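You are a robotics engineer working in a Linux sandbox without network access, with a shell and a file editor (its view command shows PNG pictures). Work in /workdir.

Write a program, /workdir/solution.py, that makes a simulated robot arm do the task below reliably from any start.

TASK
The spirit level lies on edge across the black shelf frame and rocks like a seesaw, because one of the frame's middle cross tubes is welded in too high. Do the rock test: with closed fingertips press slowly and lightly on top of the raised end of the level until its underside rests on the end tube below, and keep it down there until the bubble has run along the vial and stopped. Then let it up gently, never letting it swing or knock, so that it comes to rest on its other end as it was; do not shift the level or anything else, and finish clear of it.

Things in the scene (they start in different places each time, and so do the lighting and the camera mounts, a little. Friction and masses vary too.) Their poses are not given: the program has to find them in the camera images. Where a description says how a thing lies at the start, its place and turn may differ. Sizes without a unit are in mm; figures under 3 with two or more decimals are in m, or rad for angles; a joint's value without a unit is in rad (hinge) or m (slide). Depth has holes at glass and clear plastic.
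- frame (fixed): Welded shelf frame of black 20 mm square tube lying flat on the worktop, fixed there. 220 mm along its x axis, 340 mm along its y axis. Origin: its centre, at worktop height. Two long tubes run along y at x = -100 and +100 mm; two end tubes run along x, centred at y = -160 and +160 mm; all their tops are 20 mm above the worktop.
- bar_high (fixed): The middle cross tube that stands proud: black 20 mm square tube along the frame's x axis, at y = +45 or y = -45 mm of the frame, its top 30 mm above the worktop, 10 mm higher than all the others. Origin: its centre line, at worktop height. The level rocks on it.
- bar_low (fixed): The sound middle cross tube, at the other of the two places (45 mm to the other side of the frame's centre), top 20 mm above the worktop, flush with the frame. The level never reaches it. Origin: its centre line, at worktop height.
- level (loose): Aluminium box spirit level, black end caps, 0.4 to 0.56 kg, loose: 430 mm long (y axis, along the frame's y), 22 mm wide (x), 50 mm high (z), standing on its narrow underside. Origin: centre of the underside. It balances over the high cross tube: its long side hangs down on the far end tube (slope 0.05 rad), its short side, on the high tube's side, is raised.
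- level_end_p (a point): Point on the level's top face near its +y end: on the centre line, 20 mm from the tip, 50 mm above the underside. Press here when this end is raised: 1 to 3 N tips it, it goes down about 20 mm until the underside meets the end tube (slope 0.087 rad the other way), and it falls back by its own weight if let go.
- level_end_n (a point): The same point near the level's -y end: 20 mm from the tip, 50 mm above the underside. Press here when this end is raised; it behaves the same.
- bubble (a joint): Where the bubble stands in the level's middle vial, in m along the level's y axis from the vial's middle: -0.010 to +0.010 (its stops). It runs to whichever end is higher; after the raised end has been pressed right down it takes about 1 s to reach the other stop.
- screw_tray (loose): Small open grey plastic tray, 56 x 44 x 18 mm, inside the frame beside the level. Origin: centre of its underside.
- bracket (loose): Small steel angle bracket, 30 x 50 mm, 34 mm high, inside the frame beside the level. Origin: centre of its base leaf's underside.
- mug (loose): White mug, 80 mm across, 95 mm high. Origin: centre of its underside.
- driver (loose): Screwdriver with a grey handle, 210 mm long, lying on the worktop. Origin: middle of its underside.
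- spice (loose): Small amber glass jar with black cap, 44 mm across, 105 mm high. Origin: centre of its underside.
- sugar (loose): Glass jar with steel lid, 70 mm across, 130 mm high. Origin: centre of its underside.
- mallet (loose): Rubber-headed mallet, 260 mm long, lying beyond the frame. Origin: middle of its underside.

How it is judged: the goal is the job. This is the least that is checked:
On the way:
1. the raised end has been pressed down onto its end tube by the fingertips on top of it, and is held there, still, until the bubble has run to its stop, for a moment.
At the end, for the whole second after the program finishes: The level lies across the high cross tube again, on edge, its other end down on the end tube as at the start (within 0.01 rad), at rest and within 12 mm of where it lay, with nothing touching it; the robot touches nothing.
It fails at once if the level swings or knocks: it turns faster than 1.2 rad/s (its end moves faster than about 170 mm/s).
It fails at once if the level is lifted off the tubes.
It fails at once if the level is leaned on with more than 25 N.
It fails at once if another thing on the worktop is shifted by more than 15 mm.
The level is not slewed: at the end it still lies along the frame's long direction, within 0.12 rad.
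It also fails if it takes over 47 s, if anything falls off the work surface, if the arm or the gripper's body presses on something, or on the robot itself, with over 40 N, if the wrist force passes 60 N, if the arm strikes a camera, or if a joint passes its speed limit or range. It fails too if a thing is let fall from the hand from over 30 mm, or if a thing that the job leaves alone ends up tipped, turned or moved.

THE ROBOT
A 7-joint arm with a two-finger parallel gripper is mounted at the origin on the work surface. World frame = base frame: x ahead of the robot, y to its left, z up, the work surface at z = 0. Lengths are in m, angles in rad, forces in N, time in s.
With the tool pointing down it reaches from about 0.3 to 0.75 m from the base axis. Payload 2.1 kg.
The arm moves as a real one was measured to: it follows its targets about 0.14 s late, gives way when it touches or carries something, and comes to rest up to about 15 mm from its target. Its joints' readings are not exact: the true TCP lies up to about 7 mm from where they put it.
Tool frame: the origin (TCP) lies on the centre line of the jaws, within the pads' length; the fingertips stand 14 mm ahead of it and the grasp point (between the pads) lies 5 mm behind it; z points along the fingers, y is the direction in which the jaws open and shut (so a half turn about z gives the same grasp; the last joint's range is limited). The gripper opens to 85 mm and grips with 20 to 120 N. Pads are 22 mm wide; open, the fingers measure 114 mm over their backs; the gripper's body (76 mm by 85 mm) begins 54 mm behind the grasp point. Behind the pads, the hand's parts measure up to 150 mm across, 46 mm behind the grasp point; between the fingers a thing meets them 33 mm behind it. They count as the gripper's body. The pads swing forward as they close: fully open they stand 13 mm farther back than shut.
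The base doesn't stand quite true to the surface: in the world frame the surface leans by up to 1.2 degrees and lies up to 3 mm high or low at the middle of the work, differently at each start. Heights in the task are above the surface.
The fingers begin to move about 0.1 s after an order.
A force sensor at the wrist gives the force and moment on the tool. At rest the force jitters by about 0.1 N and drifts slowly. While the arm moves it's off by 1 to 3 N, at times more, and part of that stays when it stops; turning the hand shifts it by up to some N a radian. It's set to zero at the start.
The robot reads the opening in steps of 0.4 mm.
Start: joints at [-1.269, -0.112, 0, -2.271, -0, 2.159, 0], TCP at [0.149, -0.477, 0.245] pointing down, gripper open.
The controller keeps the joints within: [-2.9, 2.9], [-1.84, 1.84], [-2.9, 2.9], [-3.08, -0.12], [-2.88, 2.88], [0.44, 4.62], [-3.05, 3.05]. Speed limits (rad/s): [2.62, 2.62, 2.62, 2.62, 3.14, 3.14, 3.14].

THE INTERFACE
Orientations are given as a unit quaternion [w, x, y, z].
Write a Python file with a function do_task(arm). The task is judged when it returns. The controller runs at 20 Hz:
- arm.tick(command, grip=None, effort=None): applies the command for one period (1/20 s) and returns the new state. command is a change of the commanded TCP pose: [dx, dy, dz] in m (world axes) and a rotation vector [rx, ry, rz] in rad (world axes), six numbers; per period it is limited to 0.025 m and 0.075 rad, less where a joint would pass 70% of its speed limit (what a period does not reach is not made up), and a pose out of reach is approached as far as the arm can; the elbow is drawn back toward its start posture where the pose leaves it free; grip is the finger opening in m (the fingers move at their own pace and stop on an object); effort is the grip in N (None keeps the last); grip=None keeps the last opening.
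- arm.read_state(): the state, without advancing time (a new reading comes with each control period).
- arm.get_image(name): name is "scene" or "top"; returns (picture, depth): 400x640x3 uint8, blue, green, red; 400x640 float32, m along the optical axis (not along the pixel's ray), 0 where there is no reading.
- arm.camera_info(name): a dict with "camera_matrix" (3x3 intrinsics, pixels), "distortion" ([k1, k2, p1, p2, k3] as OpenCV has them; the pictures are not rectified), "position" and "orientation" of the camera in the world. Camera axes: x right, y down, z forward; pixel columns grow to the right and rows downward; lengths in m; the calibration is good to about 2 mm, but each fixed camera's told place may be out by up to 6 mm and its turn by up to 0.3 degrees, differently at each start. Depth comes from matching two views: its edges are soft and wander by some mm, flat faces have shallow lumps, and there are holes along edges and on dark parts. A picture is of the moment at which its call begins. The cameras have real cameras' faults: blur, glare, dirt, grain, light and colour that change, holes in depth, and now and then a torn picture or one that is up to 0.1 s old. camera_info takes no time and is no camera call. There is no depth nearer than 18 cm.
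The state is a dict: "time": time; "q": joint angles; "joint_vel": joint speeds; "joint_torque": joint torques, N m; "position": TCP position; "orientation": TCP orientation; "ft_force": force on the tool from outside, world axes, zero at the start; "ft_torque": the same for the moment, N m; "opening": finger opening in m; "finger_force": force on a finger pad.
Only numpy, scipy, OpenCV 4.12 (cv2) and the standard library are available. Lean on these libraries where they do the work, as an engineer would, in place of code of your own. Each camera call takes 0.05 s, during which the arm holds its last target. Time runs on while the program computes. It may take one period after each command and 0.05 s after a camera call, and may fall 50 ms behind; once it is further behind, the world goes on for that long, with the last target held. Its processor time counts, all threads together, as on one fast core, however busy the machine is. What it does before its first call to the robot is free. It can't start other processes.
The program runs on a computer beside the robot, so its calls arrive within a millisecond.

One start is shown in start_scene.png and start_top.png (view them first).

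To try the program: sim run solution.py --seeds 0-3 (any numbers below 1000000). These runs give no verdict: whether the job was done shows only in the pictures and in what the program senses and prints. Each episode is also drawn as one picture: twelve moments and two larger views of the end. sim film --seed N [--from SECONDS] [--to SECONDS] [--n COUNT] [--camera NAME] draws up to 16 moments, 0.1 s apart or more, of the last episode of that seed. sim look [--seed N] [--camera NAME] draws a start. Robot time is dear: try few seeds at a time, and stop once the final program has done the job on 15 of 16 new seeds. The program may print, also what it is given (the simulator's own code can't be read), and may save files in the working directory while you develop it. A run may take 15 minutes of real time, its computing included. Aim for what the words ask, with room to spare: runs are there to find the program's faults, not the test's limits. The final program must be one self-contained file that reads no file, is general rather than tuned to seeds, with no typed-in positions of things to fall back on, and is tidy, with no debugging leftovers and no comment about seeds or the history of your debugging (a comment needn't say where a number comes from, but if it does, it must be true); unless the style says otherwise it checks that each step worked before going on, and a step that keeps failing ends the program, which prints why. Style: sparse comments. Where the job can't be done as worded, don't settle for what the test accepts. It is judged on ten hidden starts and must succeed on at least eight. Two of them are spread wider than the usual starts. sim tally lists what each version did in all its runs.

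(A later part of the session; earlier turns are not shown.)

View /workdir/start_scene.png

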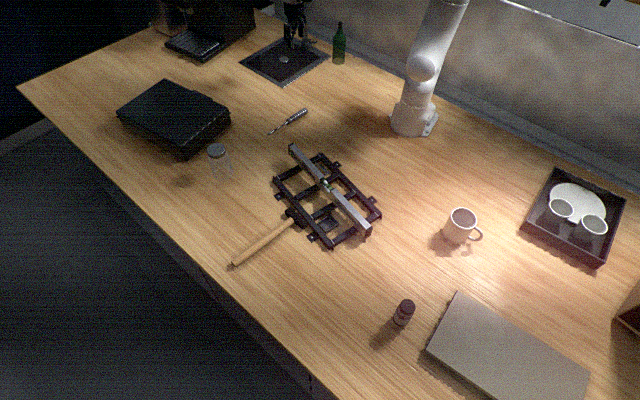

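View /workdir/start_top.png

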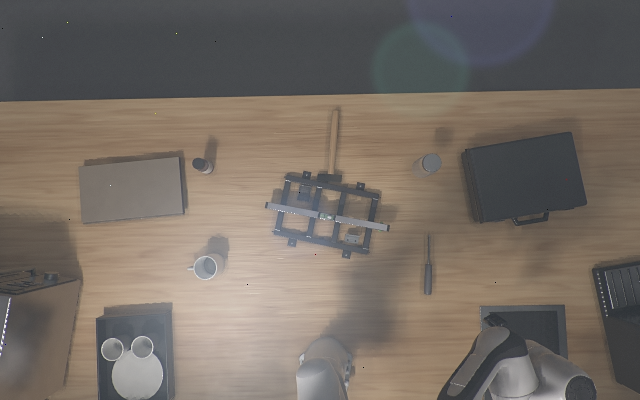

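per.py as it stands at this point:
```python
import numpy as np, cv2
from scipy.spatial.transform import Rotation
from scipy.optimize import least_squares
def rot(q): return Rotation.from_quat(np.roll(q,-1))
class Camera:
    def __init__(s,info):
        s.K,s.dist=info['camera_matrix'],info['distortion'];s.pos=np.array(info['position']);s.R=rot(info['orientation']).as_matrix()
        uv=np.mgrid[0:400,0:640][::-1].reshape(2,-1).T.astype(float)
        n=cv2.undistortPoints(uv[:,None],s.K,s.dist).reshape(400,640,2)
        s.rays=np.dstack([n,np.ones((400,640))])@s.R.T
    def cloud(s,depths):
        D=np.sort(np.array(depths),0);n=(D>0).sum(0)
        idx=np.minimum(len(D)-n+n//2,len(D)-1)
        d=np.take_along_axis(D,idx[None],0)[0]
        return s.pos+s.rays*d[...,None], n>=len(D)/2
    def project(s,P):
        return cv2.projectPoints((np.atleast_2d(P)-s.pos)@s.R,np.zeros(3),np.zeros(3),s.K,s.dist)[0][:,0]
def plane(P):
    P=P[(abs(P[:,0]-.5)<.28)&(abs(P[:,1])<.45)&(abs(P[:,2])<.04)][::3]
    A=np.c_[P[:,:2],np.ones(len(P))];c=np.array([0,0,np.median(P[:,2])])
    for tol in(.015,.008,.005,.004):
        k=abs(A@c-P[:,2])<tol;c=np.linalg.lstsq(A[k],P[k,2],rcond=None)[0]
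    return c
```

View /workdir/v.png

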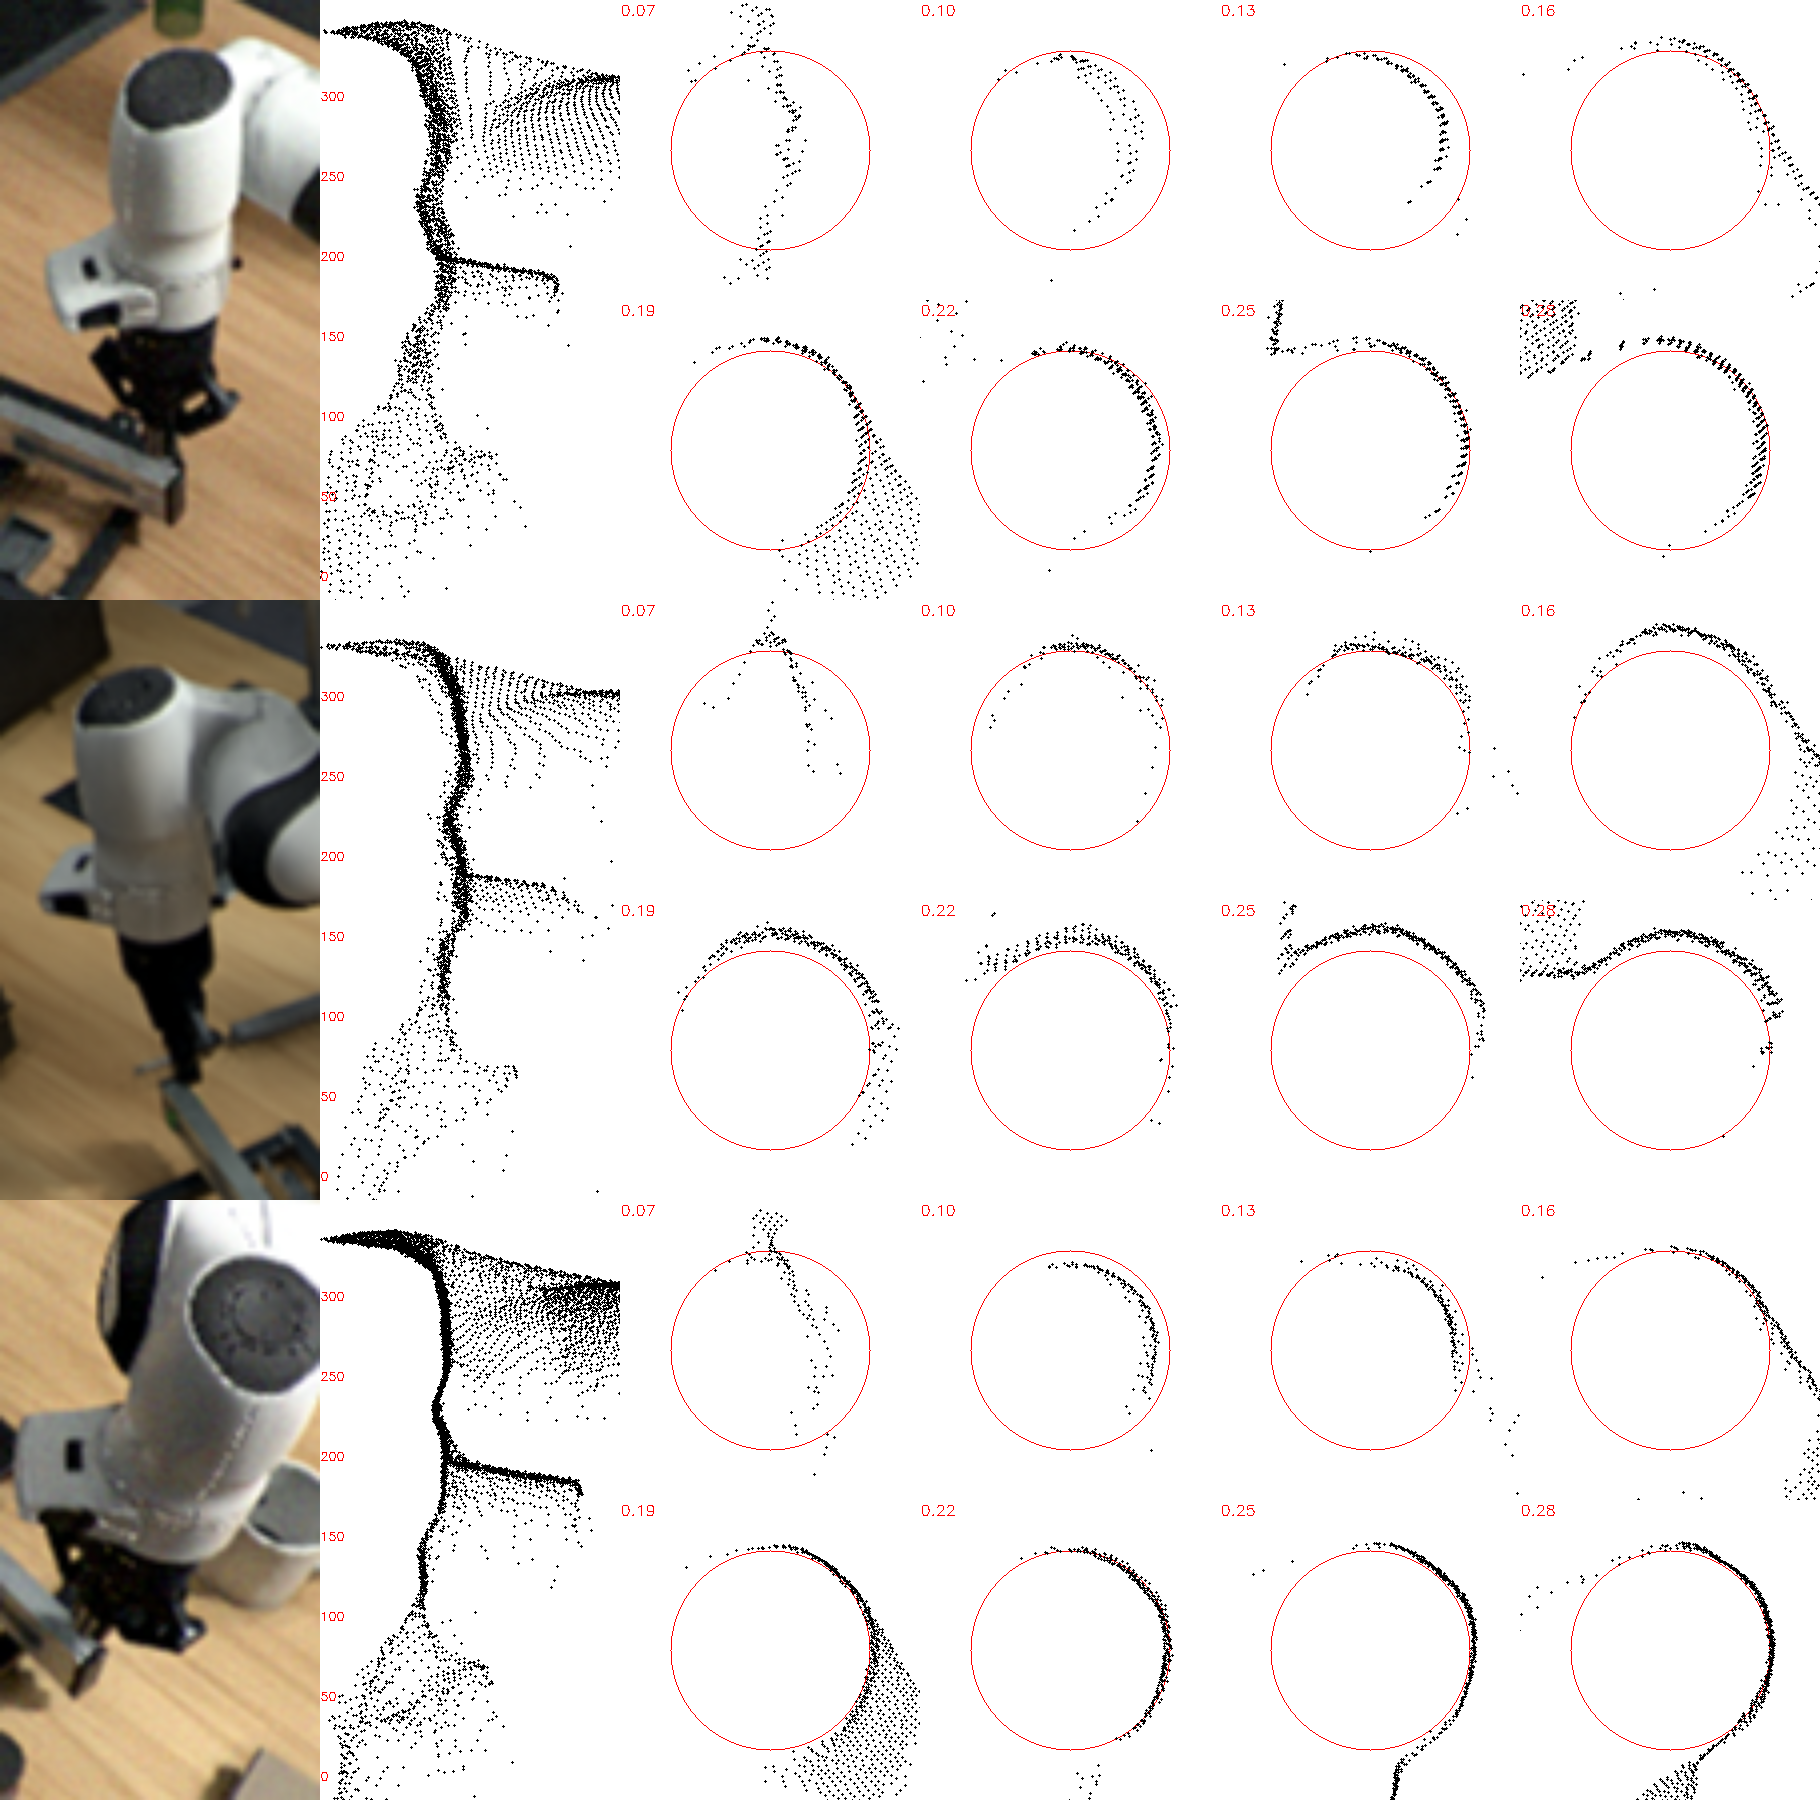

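```bash
cd /workdir; cat > t4.py <<'E'
from per import *
import pickle,glob
np.set_printoptions(precision=1,suppress=True,linewidth=200)
for e in('47464','47718','46712'):
  ld=lambda k:pickle.load(open(f'data/e_{e}_{k}.pkl','rb'))
  ce,u,v,goal,pt=ld('geo')
  for k in('hover','down','end'):
    d=ld(k);c=Camera(d['scene']['info']);P,ok=c.cloud([x[1] for x in d['scene']['fr']])
    st=d['state'];Rt=rot(st['orientation']).as_matrix();Q=(P[ok]-st['position'])@Rt
    w=((c.pos-st['position'])@Rt)[:2];w/=np.linalg.norm(w)
    print(e,k,end=' ')
    for lo,hi in((.115,.15),(.2,.22),(.22,.245),(.25,.30)):
        q=Q[(-Q[:,2]>lo)&(-Q[:,2]<hi)][:,:2];r=np.hypot(*q.T);q=q[(r<.06)&(r>.02)&(q@w>.35*r)]
        f=least_squares(lambda x:np.hypot(*(q-x[:2]).T)-x[2],[0,0,.043],loss='cauchy',f_scale=.0015)
        print(f.x*1e3,len(q),end=' | ')
    f=least_squares(lambda x:np.hypot(*(q-x[:2]).T)-.043,[0,0],loss='cauchy',f_scale=.0015);print(f.x*1e3,end=' ')
    c=Camera(d['top']['info']);P,ok=c.cloud([x[1] for x in d['top']['fr']]);Q=(P-st['position'])@Rt
    im=np.median([x[0] for x in d['top']['fr']],0).mean(2)
    m=ok&(np.hypot(Q[...,0],Q[...,1])<.045)&(-Q[...,2]>.32)
    th=np.percentile(im[m],[15,90]).mean();m&=im<th
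    print('top',Q[m].mean(0)*1e3,m.sum())
  c=Camera(d['scene']['info'])
  print(c.project(np.array([[.45,-.3,.4],[.4,-.45,.4],[.35,-.5,.4],[.6,-.5,.4],[.6,.5,.4],[.35,.5,.4]])).tolist())
E
python3 t4.py
```

```text
47464 hover [-3.5 -4.5 32.2] 144 | [-4.7 -1.7 42.5] 194 | [-5.1 -1.7 39. ] 198 | [-3.6 -2.4 41.3] 406 | [-5.3 -1.5] top [   5.3    0.1 -337.7] 832
47464 down [-2.5 -5.4 31.2] 135 | [-6.9 -0.8 44.8] 179 | [-6.2 -1.5 41.1] 192 | [-4.2 -2.1 41. ] 372 | [-6.2 -1. ] top [   5.2   -0.6 -337.9] 738
47464 end [-3.9 -3.5 32.9] 143 | [-2.1 -3.1 40.4] 189 | [-3.8 -2.7 38.2] 197 | [-3.6 -3.3 41.3] 419 | [-5.4 -2.4] top [   5.2   -0.5 -338. ] 815
[[262.62403958666175, 54.438362191913086], [241.8652342221498, 29.122988702265815], [243.36535808637404, 17.54463593591089], [179.77117075841602, 49.53364457239934], [488.97217784550367, 251.97546617188453], [539.4543226298913, 177.5337550898766]]
47718 hover [ 2.  -3.7 37.5] 177 | [ 2.7 -6.3 39.6] 178 | [ 1.  -5.6 39.5] 190 | [ 0.6 -2.6 45.1] 534 | [ 1.3 -4.8] top [  -6.3   -9.4 -334.3] 628
47718 down [-0.3 -8.8 34.3] 169 | [ 2.5 -6.8 40. ] 164 | [ 1.  -4.4 39.7] 184 | [ 1.  -4.6 42.2] 463 | [ 0.6 -3.8] top [  -6.4   -9.3 -334.3] 583
47718 end [ 0.8 -2.4 39.1] 182 | [ 3.3 -6.2 39.4] 170 | [ 1.  -5.1 40.1] 191 | [ 0.7 -3.5 44.8] 524 | [ 1.5 -5.4] top [  -5.9   -9.3 -334.8] 653
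[[255.68584834995107, 46.247889237174235], [233.28578564587866, 22.237810338977056], [234.42497044086878, 11.100773819704983], [169.39316185896706, 43.16922253761973], [502.042622737466, 236.44925358294242], [547.7451551136239, 160.25359033960243]]
46712 hover [ 0.3 -0.5 34. ] 181 | [-1.3  1.2 43.1] 244 | [-1.9  0.7 40.7] 246 | [-1.4  0.2 43. ] 607 | [-1.4  0.2] top [   0.6    4.3 -334. ] 691
46712 down [-1.2  0.8 35.9] 149 | [-1.9  1.9 43.2] 214 | [-2.4  2.  41.3] 224 | [-0.9  0.4 42.5] 565 | [-1.4  0.6] top [   0.5    3.8 -334.1] 628
46712 end [-1.3  1.2 35.1] 160 | [-0.7  1.3 43. ] 248 | [-1.8  1.4 41. ] 261 | [-0.1  0.3 42.4] 610 | [-0.7  0.5] top [   1.     4.3 -334. ] 715
[[273.780904890957, 50.17871132535987], [253.06315290670597, 24.243370083741326], [254.72208101358535, 12.673194645685527], [189.9916674731571, 43.199420014735836], [503.29346447817056, 256.82417831852865], [555.2030434144895, 182.05102561829779]]
```

```bash
cd /workdir; cat > solution.py <<'E'
"""Rock test: press the raised end of a spirit level down, hold it, and let it up gently."""
from collections import deque
from dataclasses import dataclass

import cv2
import numpy as np
from scipy.optimize import least_squares
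from scipy.spatial.transform import Rotation

DT = 0.05

LENGTH, WIDTH = 0.430, 0.022
PRESS_AT = 0.190        # from the level's middle
PRESS_HEIGHT = 0.088    # of the raised end's top, above the worktop
STROKE = 0.020
ARC = 0.34              # outward travel of the pressed spot per unit of descent
FAR_END_RISE = 0.026

TIP = 0.014             # fingertips ahead of the TCP
WRIST_RADIUS = 0.043
CAP_HEIGHT = 0.335      # dark cap on top of the wrist, behind the TCP

HOVER, TRANSIT = 0.030, 0.120
PRESS_SPEED, LIFT_SPEED = 0.007, 0.006
TOUCH_FORCE, HOLD_FORCE, FIRM_FORCE, MAX_FORCE = 0.6, 4.5, 7.0, 10.0
SIDE_COMPLIANCE = 0.002  # m/N
HOLD_TIME = 3.5         # the bubble needs about 1 s


class StepFailed(Exception):
    pass


def rotation(quaternion):
    return Rotation.from_quat(np.roll(quaternion, -1))


def unit(vector):
    return vector / np.linalg.norm(vector)


def retry(step, *args, tries=3):
    for left in reversed(range(tries)):
        try:
            return step(*args)
        except StepFailed:
            if not left:
                raise


class Camera:
    def __init__(self, arm, name):
        info = arm.camera_info(name)
        self.arm, self.name = arm, name
        self.position = np.asarray(info["position"])
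        pixels = np.mgrid[0:400, 0:640][::-1].reshape(2, -1).T.astype(float)
        flat = cv2.undistortPoints(pixels[:, None], np.asarray(info["camera_matrix"]),
                                   np.asarray(info["distortion"])).reshape(400, 640, 2)
        self.rays = np.dstack([flat, np.ones((400, 640))]) @ rotation(info["orientation"]).as_matrix().T

    def look(self, frames=5):
        """Grey picture and world points (NaN at holes), each a median over several frames."""
        pictures, depths = zip(*(self.arm.get_image(self.name) for _ in range(frames)))
        grey = np.sort([cv2.cvtColor(p, cv2.COLOR_BGR2GRAY) for p in pictures], axis=0)[frames // 2]
        depths = np.sort(depths, axis=0)
        count = (depths > 0).sum(axis=0)
        depth = np.take_along_axis(depths, (frames - 1 - count // 2)[None], axis=0)[0]
        depth = np.where(count >= 2, depth, np.nan)
        return grey, self.position + self.rays * depth[..., None]

    def cloud(self):
        points = self.look()[1].reshape(-1, 3)
        return points[(np.abs(points[:, 0] - 0.55) < 0.4) & (np.abs(points[:, 1]) < 0.7)]


def fit_worktop(points):
    """Coefficients of z = a x + b y + c."""
    x, y, z = points.T
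    points = points[(np.abs(x - 0.5) < 0.28) & (np.abs(y) < 0.45) & (np.abs(z) < 0.04)][::3]
    if len(points) < 1000:
        raise StepFailed("the worktop is not visible")
    design = np.c_[points[:, :2], np.ones(len(points))]
    plane = np.array([0.0, 0.0, np.median(points[:, 2])])
    for tolerance in (0.015, 0.008, 0.005, 0.004):
        near = np.abs(design @ plane - points[:, 2]) < tolerance
        plane = np.linalg.lstsq(design[near], points[near, 2], rcond=None)[0]
    return plane


def heights(points, plane):
    return points[:, 2] - points[:, :2] @ plane[:2] - plane[2]


@dataclass
class Level:
    centre: np.ndarray
    along: np.ndarray   # towards the raised end
    plane: np.ndarray   # the worktop

    @property
    def across(self):
        return np.array([self.along[1], -self.along[0]])

    def local(self, points):
        offset = points[:, :2] - self.centre
        return offset @ self.along, offset @ self.across, heights(points, self.plane)

    def slope(self, points):
        s, t, h = self.local(points)
        top = (np.abs(t) < 0.005) & (np.abs(np.abs(s) - 0.12) < 0.08) & (np.abs(h - 0.08) < 0.025)
        if min((top & (s > 0)).sum(), (top & (s < 0)).sum()) < 20:
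            raise StepFailed("too little of the level's top is visible")
        return np.polyfit(s[top], h[top], 1)[0]

    def far_end_height(self, points):
        s, t, h = self.local(points)
        top = (np.abs(t) < 0.006) & (np.abs(s + 0.145) < 0.045) & (np.abs(h - 0.085) < 0.035)
        return np.median(h[top]) if top.sum() >= 20 else np.nan


def strongest_bar(xy, cell=0.005):
    """Centre and direction of the best match to a free-standing bar of the level's size."""
    corner = xy.min(axis=0) - 0.05
    index = ((xy - corner) / cell).astype(int)
    grid = np.zeros(index.max(axis=0) + 10, np.float32)
    grid[tuple(index.T)] = 1
    offsets = np.mgrid[-48:49, -48:49].transpose(1, 2, 0) * cell
    matches = []
    for angle in np.arange(0, np.pi, 0.04):
        along = np.array([np.cos(angle), np.sin(angle)])
        s, t = np.abs(offsets @ along), np.abs(offsets @ [along[1], -along[0]])
        kernel = (s < LENGTH / 2) * ((t < WIDTH / 2) - 1.0 * ((t > 0.02) & (t < 0.035)))
        score = cv2.filter2D(grid, -1, kernel.astype(np.float32), borderType=cv2.BORDER_CONSTANT)
        _, best, _, (column, row) = cv2.minMaxLoc(score)
        matches.append((best, corner + (np.array([row, column]) + 0.5) * cell, along))
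    return max(matches, key=lambda match: match[0])[1:]


def find_level(top):
    points = top.cloud()
    plane = fit_worktop(points)
    raised = points[np.abs(heights(points, plane) - 0.076) < 0.026]
    if len(raised) < 200:
        raise StepFailed("nothing of the level's height is visible")
    level = Level(*strongest_bar(raised[:, :2]), plane)
    for _ in range(3):
        s, t, _ = level.local(raised)
        on_bar = (np.abs(s) < LENGTH / 2 + 0.015) & (np.abs(t) < 0.018)
        if on_bar.sum() < 200:
            raise StepFailed("the level was not found")
        turn, shift = np.polyfit(s[on_bar], t[on_bar], 1)
        ends = np.percentile(s[on_bar], [0.5, 99.5])
        level = Level(level.centre + ends.mean() * level.along + shift * level.across,
                      unit(level.along + turn * level.across), plane)
    slope = level.slope(points)
    if abs(np.ptp(ends) - LENGTH) > 0.03 or not 0.025 < abs(slope) < 0.07:
        raise StepFailed(f"no level at rest: the best match is {np.ptp(ends):.3f} m long, slope {slope:.3f}")
    level.along = level.along * np.sign(slope)
    return level, level.far_end_height(points)


def level_offset_in_scene(scene, level):
    """How far across from the top camera's estimate the scene camera sees the raised half."""
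    points = scene.cloud()
    side = np.sign((scene.position[:2] - level.centre) @ level.across)
    s, t, h = Level(level.centre, level.along, fit_worktop(points)).local(points)
    face = side * t[(np.abs(s - 0.13) < 0.07) & (np.abs(t) < 0.035) & (np.abs(h - 0.058) < 0.012)]
    if len(face) < 20:
        return np.nan
    face = face[face > np.percentile(face, 90) - 0.010]
    return side * (np.median(face) - WIDTH / 2)


def hand_offset_in_top(top, state):
    """Seen minus reported place of the hand, from the dark cap on the wrist; NaN if unseen."""
    unseen = np.full(2, np.nan)
    grey, points = top.look()
    cap = state["position"] - CAP_HEIGHT * rotation(state["orientation"]).as_matrix()[:, 2]
    near = np.linalg.norm(points - cap, axis=2) < 0.025
    if near.sum() < 40:
        return unseen
    drop = np.median(points[near][:, 2]) - top.position[2]
    offsets = (top.position + top.rays * (drop / top.rays[..., 2:]) - cap)[..., :2]
    distance = np.linalg.norm(offsets, axis=2)
    dark = np.median(grey[distance < 0.018])
    light = np.percentile(grey[distance < 0.045], 85)
    mask = ((grey < (dark + light) / 2) & (distance < 0.06)).astype(np.uint8)
    mask = cv2.morphologyEx(mask, cv2.MORPH_OPEN, np.ones((3, 3), np.uint8))
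    for contour in cv2.findContours(mask, cv2.RETR_LIST, cv2.CHAIN_APPROX_NONE)[0]:
        if len(contour) < 40:
            continue
        rim = offsets[contour[:, 0, 1], contour[:, 0, 0]]
        fit = least_squares(lambda c: np.linalg.norm(rim - c[:2], axis=1) - c[2], [0, 0, 0.028],
                            loss="cauchy", f_scale=0.001)
        if (np.linalg.norm(fit.x[:2]) < 0.025 and 0.022 < fit.x[2] < 0.034
                and np.median(np.abs(fit.fun)) < 0.0015):
            return fit.x[:2]
    return unseen


def hand_offset_in_scene(scene, state):
    """The same from the side, from the wrist's round housing."""
    frame = rotation(state["orientation"])
    points = frame.apply(scene.cloud() - state["position"], inverse=True)
    view = unit(frame.apply(scene.position - state["position"], inverse=True)[:2])
    ring = points[np.abs(points[:, 2] + 0.275) < 0.025, :2]
    radius = np.linalg.norm(ring, axis=1)
    ring = ring[(np.abs(radius - WRIST_RADIUS) < 0.02) & (ring @ view > 0.35 * radius)]
    if len(ring) >= 100:
        fit = least_squares(lambda c: np.linalg.norm(ring - c, axis=1) - WRIST_RADIUS, [0, 0],
                            loss="cauchy", f_scale=0.0015)
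        if np.linalg.norm(fit.x) < 0.025 and np.median(np.abs(fit.fun)) < 0.002:
            return frame.apply([*fit.x, 0])[:2]
    return np.full(2, np.nan)


def aim_correction(hand, top, scene, level, scene_offset):
    """Seeing hand and level in the same camera cancels the camera's and the joints' errors."""
    from_top = -hand_offset_in_top(top, hand.state)
    from_scene = scene_offset - hand_offset_in_scene(scene, hand.state) @ level.across
    across = np.array([from_top @ level.across, from_scene])
    across = across[np.isfinite(across)]
    if not len(across) or np.ptp(across) > 0.012:
        raise StepFailed("the cameras give no consistent place for the hand")
    return across.mean() * level.across + np.nan_to_num(from_top @ level.along) * level.along


class Hand:
    def __init__(self, arm):
        self.arm = arm
        self.state = arm.read_state()
        self.attitude = rotation(self.state["orientation"])
        self.forces = deque([self.state["ft_force"]], maxlen=10)
        self.zero = np.zeros(3)

    @property
    def position(self):
        return np.asarray(self.state["position"])

    @property
    def force(self):
        return np.mean(list(self.forces)[-3:], axis=0) - self.zero

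    def tick(self, shift=(0, 0, 0), turn=(0, 0, 0)):
        self.state = self.arm.tick(np.r_[shift, turn], grip=0.0, effort=20)
        self.forces.append(self.state["ft_force"])

    def steer(self, shift):
        self.tick(shift, 0.06 * (self.attitude * rotation(self.state["orientation"]).inv()).as_rotvec())

    def wait(self, seconds):
        for _ in range(round(seconds / DT)):
            self.tick()

    def tare(self):
        self.wait(0.6)
        self.zero = np.mean(self.forces, axis=0)

    def glide(self, goal, seconds, attitude=None):
        """Smooth free move that swings round the base."""
        attitude = self.attitude if attitude is None else attitude
        turn = (attitude * self.attitude.inv()).as_rotvec()
        phase = np.linspace(0, 1, round(seconds / DT) + 1)
        phase = phase ** 3 * (10 - 15 * phase + 6 * phase ** 2)
        start, end = (np.array([np.hypot(x, y), np.arctan2(y, x), z]) for x, y, z in (self.position, goal))
        radius, bearing, z = (start + phase[:, None] * (end - start)).T
        path = np.c_[radius * np.cos(bearing), radius * np.sin(bearing), z]
        for shift, share in zip(np.diff(path, axis=0), np.diff(phase)):
            self.tick(shift, share * turn)
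        self.attitude = attitude
        self.wait(0.3)

    def settle(self, goal, seconds):
        for _ in range(round(seconds / DT)):
            self.steer(np.clip(0.1 * (goal - self.position), -0.002, 0.002))
        miss = np.linalg.norm(goal - self.position)
        if miss > 0.006:
            raise StepFailed(f"the hand stays {miss * 1000:.0f} mm from its place above the level")


class Press:
    """The stroke on the level, following the arc of the pressed spot so as not to drag it."""

    def __init__(self, hand, level, spot):
        self.hand, self.level, self.spot = hand, level, spot
        self.touch_z = None

    @property
    def travel(self):
        return 0.0 if self.touch_z is None else self.touch_z - self.hand.position[2]

    def step(self, speed):
        hand = self.hand
        aim = self.spot[:2] + ARC * np.clip(self.travel, 0, STROKE) * self.level.along
        give = np.clip(SIDE_COMPLIANCE * hand.force[:2], -0.003, 0.003)
        shift = 0.1 * (aim + give - hand.position[:2])
        if 0 < self.travel < STROKE - 0.002:
            shift -= ARC * speed * DT * self.level.along
        hand.steer([*shift, speed * DT])

    def push(self, force):
        """Go down until the level resists with this force and moves no further."""
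        hand = self.hand
        recent = deque(maxlen=6)
        for _ in range(round(12 / DT)):
            self.step(-PRESS_SPEED)
            z, load = hand.position[2], hand.force[2]
            recent.append(z)
            if load < TOUCH_FORCE / 2:
                self.touch_z = None
            elif load > TOUCH_FORCE and self.touch_z is None:
                self.touch_z = z
            stalled = len(recent) == recent.maxlen and np.ptp(recent) < 0.0004
            if load > MAX_FORCE or (load > force and stalled):
                return
            if z < self.spot[2] - STROKE - 0.015:
                break
        raise StepFailed("the fingertips met no firm stop on the level")

    def seat(self, top, far_height):
        for force in (HOLD_FORCE, FIRM_FORCE):
            self.push(force)
            self.hand.wait(0.3)
            rise = self.level.far_end_height(top.cloud()) - far_height
            seated = rise > FAR_END_RISE - 0.005 if np.isfinite(rise) else self.travel > STROKE - 0.004
            if seated:
                print(f"down {self.travel * 1000:.1f} mm with {self.hand.force[2]:.1f} N, "
                      f"far end up {rise * 1000:.1f} mm")
                return
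        raise StepFailed("the level's end did not go right down")

    def hold(self):
        z = self.hand.position[2]
        self.hand.wait(HOLD_TIME)
        if abs(self.hand.position[2] - z) > 0.001:
            raise StepFailed("the level did not stay down")

    def let_up(self):
        clear_z = 0.008 + (self.spot[2] + 0.010 if self.touch_z is None else self.touch_z)
        for _ in range(round(12 / DT)):
            if self.hand.position[2] > clear_z:
                return
            self.step(LIFT_SPEED)
        raise StepFailed("the hand did not rise off the level")


def pressing_pose(level):
    """TCP at first touch; the hand stands square to the worktop, its pads' width across the level."""
    xy = level.centre + PRESS_AT * level.along
    spot = np.r_[xy, level.plane @ [*xy, 1] + PRESS_HEIGHT + TIP]
    z_axis = unit(np.r_[level.plane[:2], -1])
    y_axis = unit(np.cross(z_axis, [*(level.across * np.copysign(1, level.across @ xy)), 0]))
    return spot, Rotation.from_matrix(np.c_[np.cross(y_axis, z_axis), y_axis, z_axis])


def check_at_rest(top, before):
    after, _ = find_level(top)
    shift = np.linalg.norm(after.centre - before.centre)
    slew = np.arctan2(after.along @ before.across, after.along @ before.along)
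    if shift > 0.012 or abs(slew) > 0.05:
        raise StepFailed(f"the level has moved by {shift * 1000:.0f} mm and {slew:.2f} rad")
    print(f"the level is back at rest, {shift * 1000:.1f} mm and {slew:.3f} rad from where it lay")


def rock_test(arm):
    top, scene, hand = Camera(arm, "top"), Camera(arm, "scene"), Hand(arm)
    home, home_attitude = hand.position, hand.attitude
    level, far_height = retry(find_level, top)
    scene_offset = level_offset_in_scene(scene, level)

    spot, attitude = pressing_pose(level)
    hand.glide(spot + [0, 0, TRANSIT], 3.2, attitude)
    if hand.state["opening"] > 0.004:
        raise StepFailed("the fingers did not close")
    hand.glide(spot + [0, 0, HOVER], 1.2)
    retry(hand.settle, spot + [0, 0, HOVER], 0.8)
    hand.wait(0.3)
    spot[:2] += retry(aim_correction, hand, top, scene, level, scene_offset)
    retry(hand.settle, spot + [0, 0, HOVER - 0.005], 1.2)
    hand.tare()

    press = Press(hand, level, spot)
    try:
        press.seat(top, far_height)
        press.hold()
    finally:
        press.let_up()
        hand.glide(spot + [0, 0, TRANSIT], 1.3)
    hand.glide(home, 3.0, home_attitude)
    retry(check_at_rest, top, level)


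def do_task(arm):
    try:
        rock_test(arm)
    except StepFailed as failure:
        print(f"stopped: {failure}")
E
cat > t5.py <<'E'
import solution as S,pickle,glob,numpy as np,time
class A:
    def __init__(s,d):s.d=d;s.i=0
    def camera_info(s,n):return s.d[n]['info']
    def get_image(s,n):s.i+=1;f=s.d[n]['fr'];return f[s.i%len(f)]
for f in sorted(glob.glob('data/c*.pkl')):
    a=A(pickle.load(open(f,'rb')));t=time.time();top=S.Camera(a,'top');sc=S.Camera(a,'scene')
    l,h=S.find_level(top);print(f,l.centre,l.along,h,l.slope(top.cloud()),S.level_offset_in_scene(sc,l),time.time()-t,S.find_level(top)[0].centre-l.centre)
for e in('47464','47718','46712'):
  for k in('hover','down'):
    d=pickle.load(open(f'data/e_{e}_{k}.pkl','rb'));a=A(d)
    print(e,S.hand_offset_in_top(S.Camera(a,'top'),d['state']),S.hand_offset_in_scene(S.Camera(a,'scene'),d['state']))
E
python3 t5.py
```

```text
data/c0_45658.pkl [ 0.45811758 -0.05171447] [ 0.04285411 -0.99908134] 0.07035890630220072 0.04520332144154706 -0.0032617325362438183 0.36907291412353516 [ 0.0001138  -0.00044399]
data/c1_46378.pkl [ 0.48685932 -0.11133839] [-0.26291831 -0.9648181 ] 0.07169907053508752 0.0461800135636913 0.008660053184720929 0.37236809730529785 [-0.00032914 -0.00054969]
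data/c2_47464.pkl [ 0.48375496 -0.20502253] [-0.17602458  0.98438577] 0.06962293010219357 0.05054963132282078 -0.011886255917260152 0.369931697845459 [ 0.00044945 -0.00206737]
data/c3_47718.pkl [ 0.5267002  -0.11300502] [-0.31866669 -0.94786684] 0.07202232886980933 0.0441892085080828 -0.007961655268514379 0.3443427085876465 [-0.00023685 -0.00093204]
data/c4_47235.pkl [ 0.45690951 -0.06631646] [-0.02616725 -0.99965758] 0.06924914098980403 0.05135662510120838 -0.001686458214594306 0.33394694328308105 [-0.00027784 -0.00097474]
data/c5_46712.pkl [0.53723293 0.17094418] [0.17652275 0.98429656] 0.07014707318568139 0.05267905832799978 -0.0011114957736892885 0.34590935707092285 [ 1.10748028e-05 -2.78543982e-04]
47464 [0.00557526 0.0024259 ] [-0.00531695  0.00074431]
47464 [0.00546102 0.00235813] [-0.00619259  0.00036734]
47718 [-0.00201669  0.00957106] [0.00285583 0.00449212]
47718 [-0.00225674  0.00945522] [0.00203732 0.00358993]
46712 [nan nan] [-1.11700784e-03  9.83247652e-05]
46712 [nan nan] [-0.0012216  -0.00013178]
```

```bash
cd /workdir; cat > t6.py <<'E'
from per import *
import pickle
r=[]
for e in('47464','47718','46712'):
    d=pickle.load(open(f'data/e_{e}_hover.pkl','rb'));c=Camera(d['top']['info'])
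    im=np.median([x[0] for x in d['top']['fr']],0).astype(np.uint8)
    U,V=c.project(d['state']['position']+[0,0,.335])[0]
    a=cv2.resize(cv2.getRectSubPix(im,(70,70),(U,V)),None,fx=7,fy=7,interpolation=0)
    d=pickle.load(open(f'data/e_{e}_down.pkl','rb'));im=np.median([x[0] for x in d['top']['fr']],0).astype(np.uint8)
    r.append(np.vstack([a,cv2.resize(cv2.getRectSubPix(im,(245,200),(U,V)),None,fx=2,fy=2)]))
cv2.imwrite('v.png',np.hstack(r))
E
python3 t6.py
```

View /workdir/v.png

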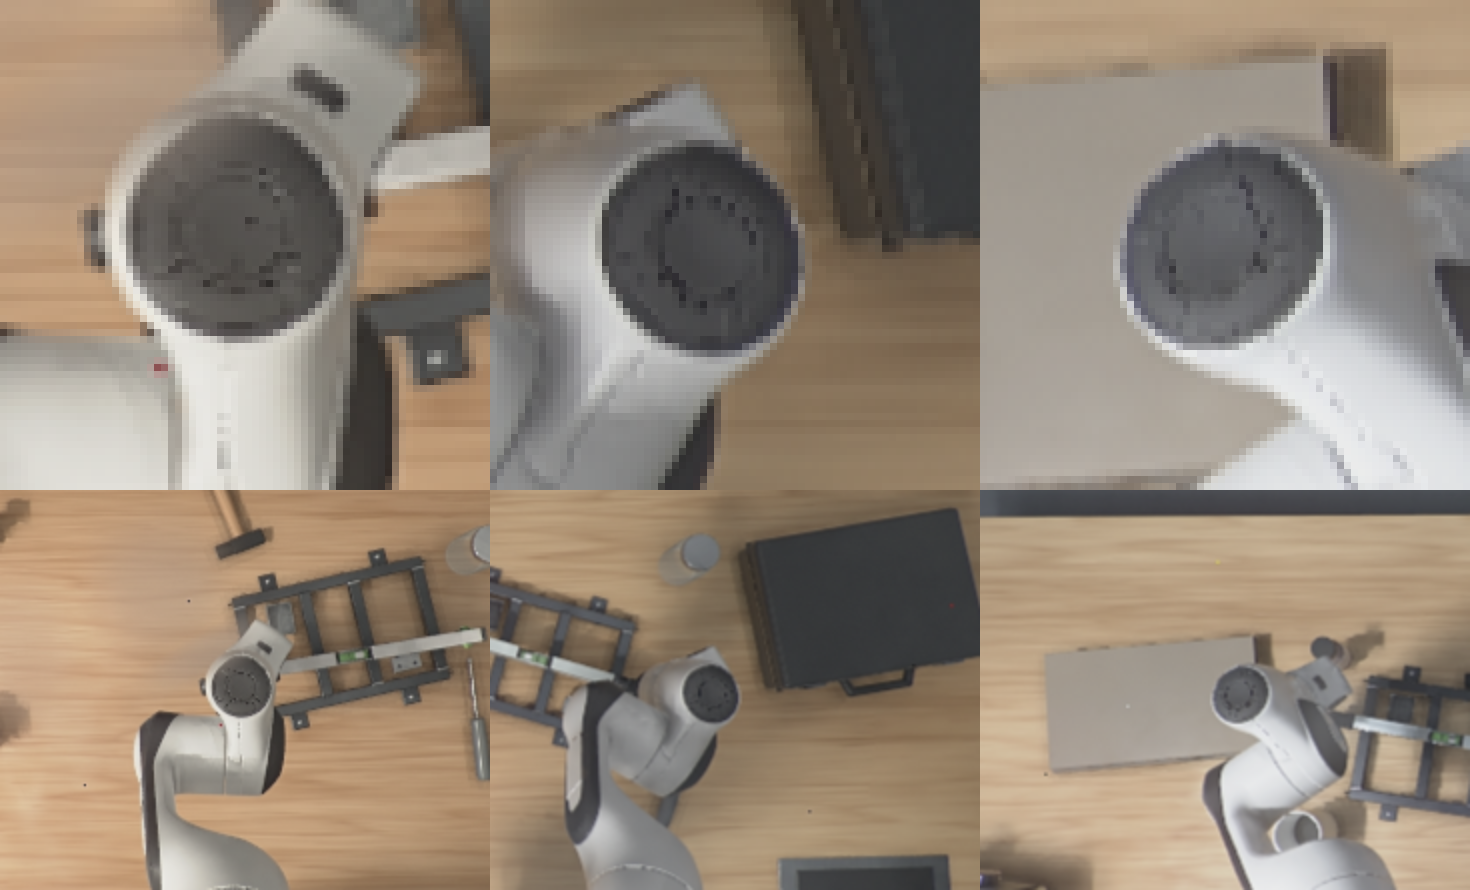

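```bash
cd /workdir; python3 - <<'E'
s=open('solution.py').read()
a=s.index('def hand_offset_in_top');b=s.index('def hand_offset_in_scene')
s=s[:a]+'''def hand_offset_in_top(top, state):
    """Seen minus reported place of the hand, from the dark cap on the wrist; NaN if unseen."""
    unseen = np.full(2, np.nan)
    grey, points = top.look()
    cap = state["position"] - CAP_HEIGHT * rotation(state["orientation"]).as_matrix()[:, 2]
    face = points[np.linalg.norm(points - cap, axis=2) < 0.025] - cap
    if len(face) < 40:
        return unseen
    plane = np.linalg.lstsq(np.c_[face[:, :2], np.ones(len(face))], face[:, 2], rcond=None)[0]
    grid = np.mgrid[-70:71, -70:71].transpose(1, 2, 0) * 0.001
    pixels = top.project(cap + np.dstack([grid, grid @ plane[:2] + plane[2]]))
    patch = cv2.remap(np.log(grey + np.float32(10)), pixels, None, cv2.INTER_LINEAR)

    beyond = np.linalg.norm(grid, axis=2) - CAP_RADIUS
    edge = beyond * np.exp(-(beyond / 0.003) ** 2)
    edge = np.where(edge > 0, edge / edge[edge > 0].sum(), -edge / edge[edge < 0].sum())
    score = cv2.filter2D(patch, -1, edge)
    score[np.linalg.norm(grid, axis=2) > 0.025] = 0
    _, contrast, _, (column, row) = cv2.minMaxLoc(score)
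    return grid[row, column] if contrast > 0.15 else unseen


'''+s[b:]
s=s.replace('''CAP_HEIGHT = 0.335 ''','''CAP_RADIUS = 0.034
CAP_HEIGHT = 0.335 ''')
a=s.index('        pixels = np.mgrid');b=s.index('    def look')
s=s[:a]+'''        self.axes = rotation(info["orientation"]).as_matrix()
        self.lens = np.asarray(info["camera_matrix"]), np.asarray(info["distortion"])
        pixels = np.mgrid[0:400, 0:640][::-1].reshape(2, -1).T.astype(float)
        flat = cv2.undistortPoints(pixels[:, None], *self.lens).reshape(400, 640, 2)
        self.rays = np.dstack([flat, np.ones((400, 640))]) @ self.axes.T

    def project(self, points):
        seen = (points.reshape(-1, 3) - self.position) @ self.axes
        pixels = cv2.projectPoints(seen, np.zeros(3), np.zeros(3), *self.lens)[0]
        return pixels.reshape(*points.shape[:-1], 2).astype(np.float32)

'''+s[b:]
open('solution.py','w').write(s)
E
cat > t7.py <<'E'
import solution as S,pickle,glob,numpy as np,cv2
class A:
    def __init__(s,d):s.d=d;s.i=0
    def camera_info(s,n):return s.d[n]['info']
    def get_image(s,n):s.i+=1;f=s.d[n]['fr'];return f[s.i%len(f)]
m=cv2.minMaxLoc
def mm(x):r=m(x);print('%.2f'%r[1],end=' ');return r
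cv2.minMaxLoc=mm
for e in('47464','47718','46712'):
  for k in('hover','down'):
    d=pickle.load(open(f'data/e_{e}_{k}.pkl','rb'));a=A(d)
    for R in(.031,.032,.033,.034,.035,.036):
        S.CAP_RADIUS=R;print(S.hand_offset_in_top(S.Camera(a,'top'),d['state'])*1000,end=' ')
    print()
E
python3 t7.py
```

```text
0.38 [3. 1.] 0.49 [4. 3.] 0.59 [5. 3.] 0.60 [5. 3.] 0.51 [6. 3.] 0.37 [7. 2.] 
0.38 [3. 1.] 0.50 [4. 3.] 0.61 [5. 3.] 0.62 [5. 3.] 0.51 [5. 3.] 0.37 [7. 2.] 
0.41 [-3. 13.] 0.56 [-3. 10.] 0.69 [-2. 10.] 0.71 [-2. 10.] 0.58 [-2. 10.] 0.42 [0. 9.] 
0.36 [-4. 13.] 0.50 [-3. 10.] 0.65 [-2. 10.] 0.71 [-2. 10.] 0.63 [-2. 10.] 0.46 [-1. 10.] 
0.37 [ 0. -1.] 0.50 [0. 0.] 0.55 [0. 0.] 0.50 [0. 0.] 0.36 [0. 1.] 0.26 [1. 3.] 
0.38 [-1. -1.] 0.51 [-1.  0.] 0.56 [-1.  0.] 0.50 [-1.  0.] 0.37 [0. 1.] 0.26 [1. 3.]
```

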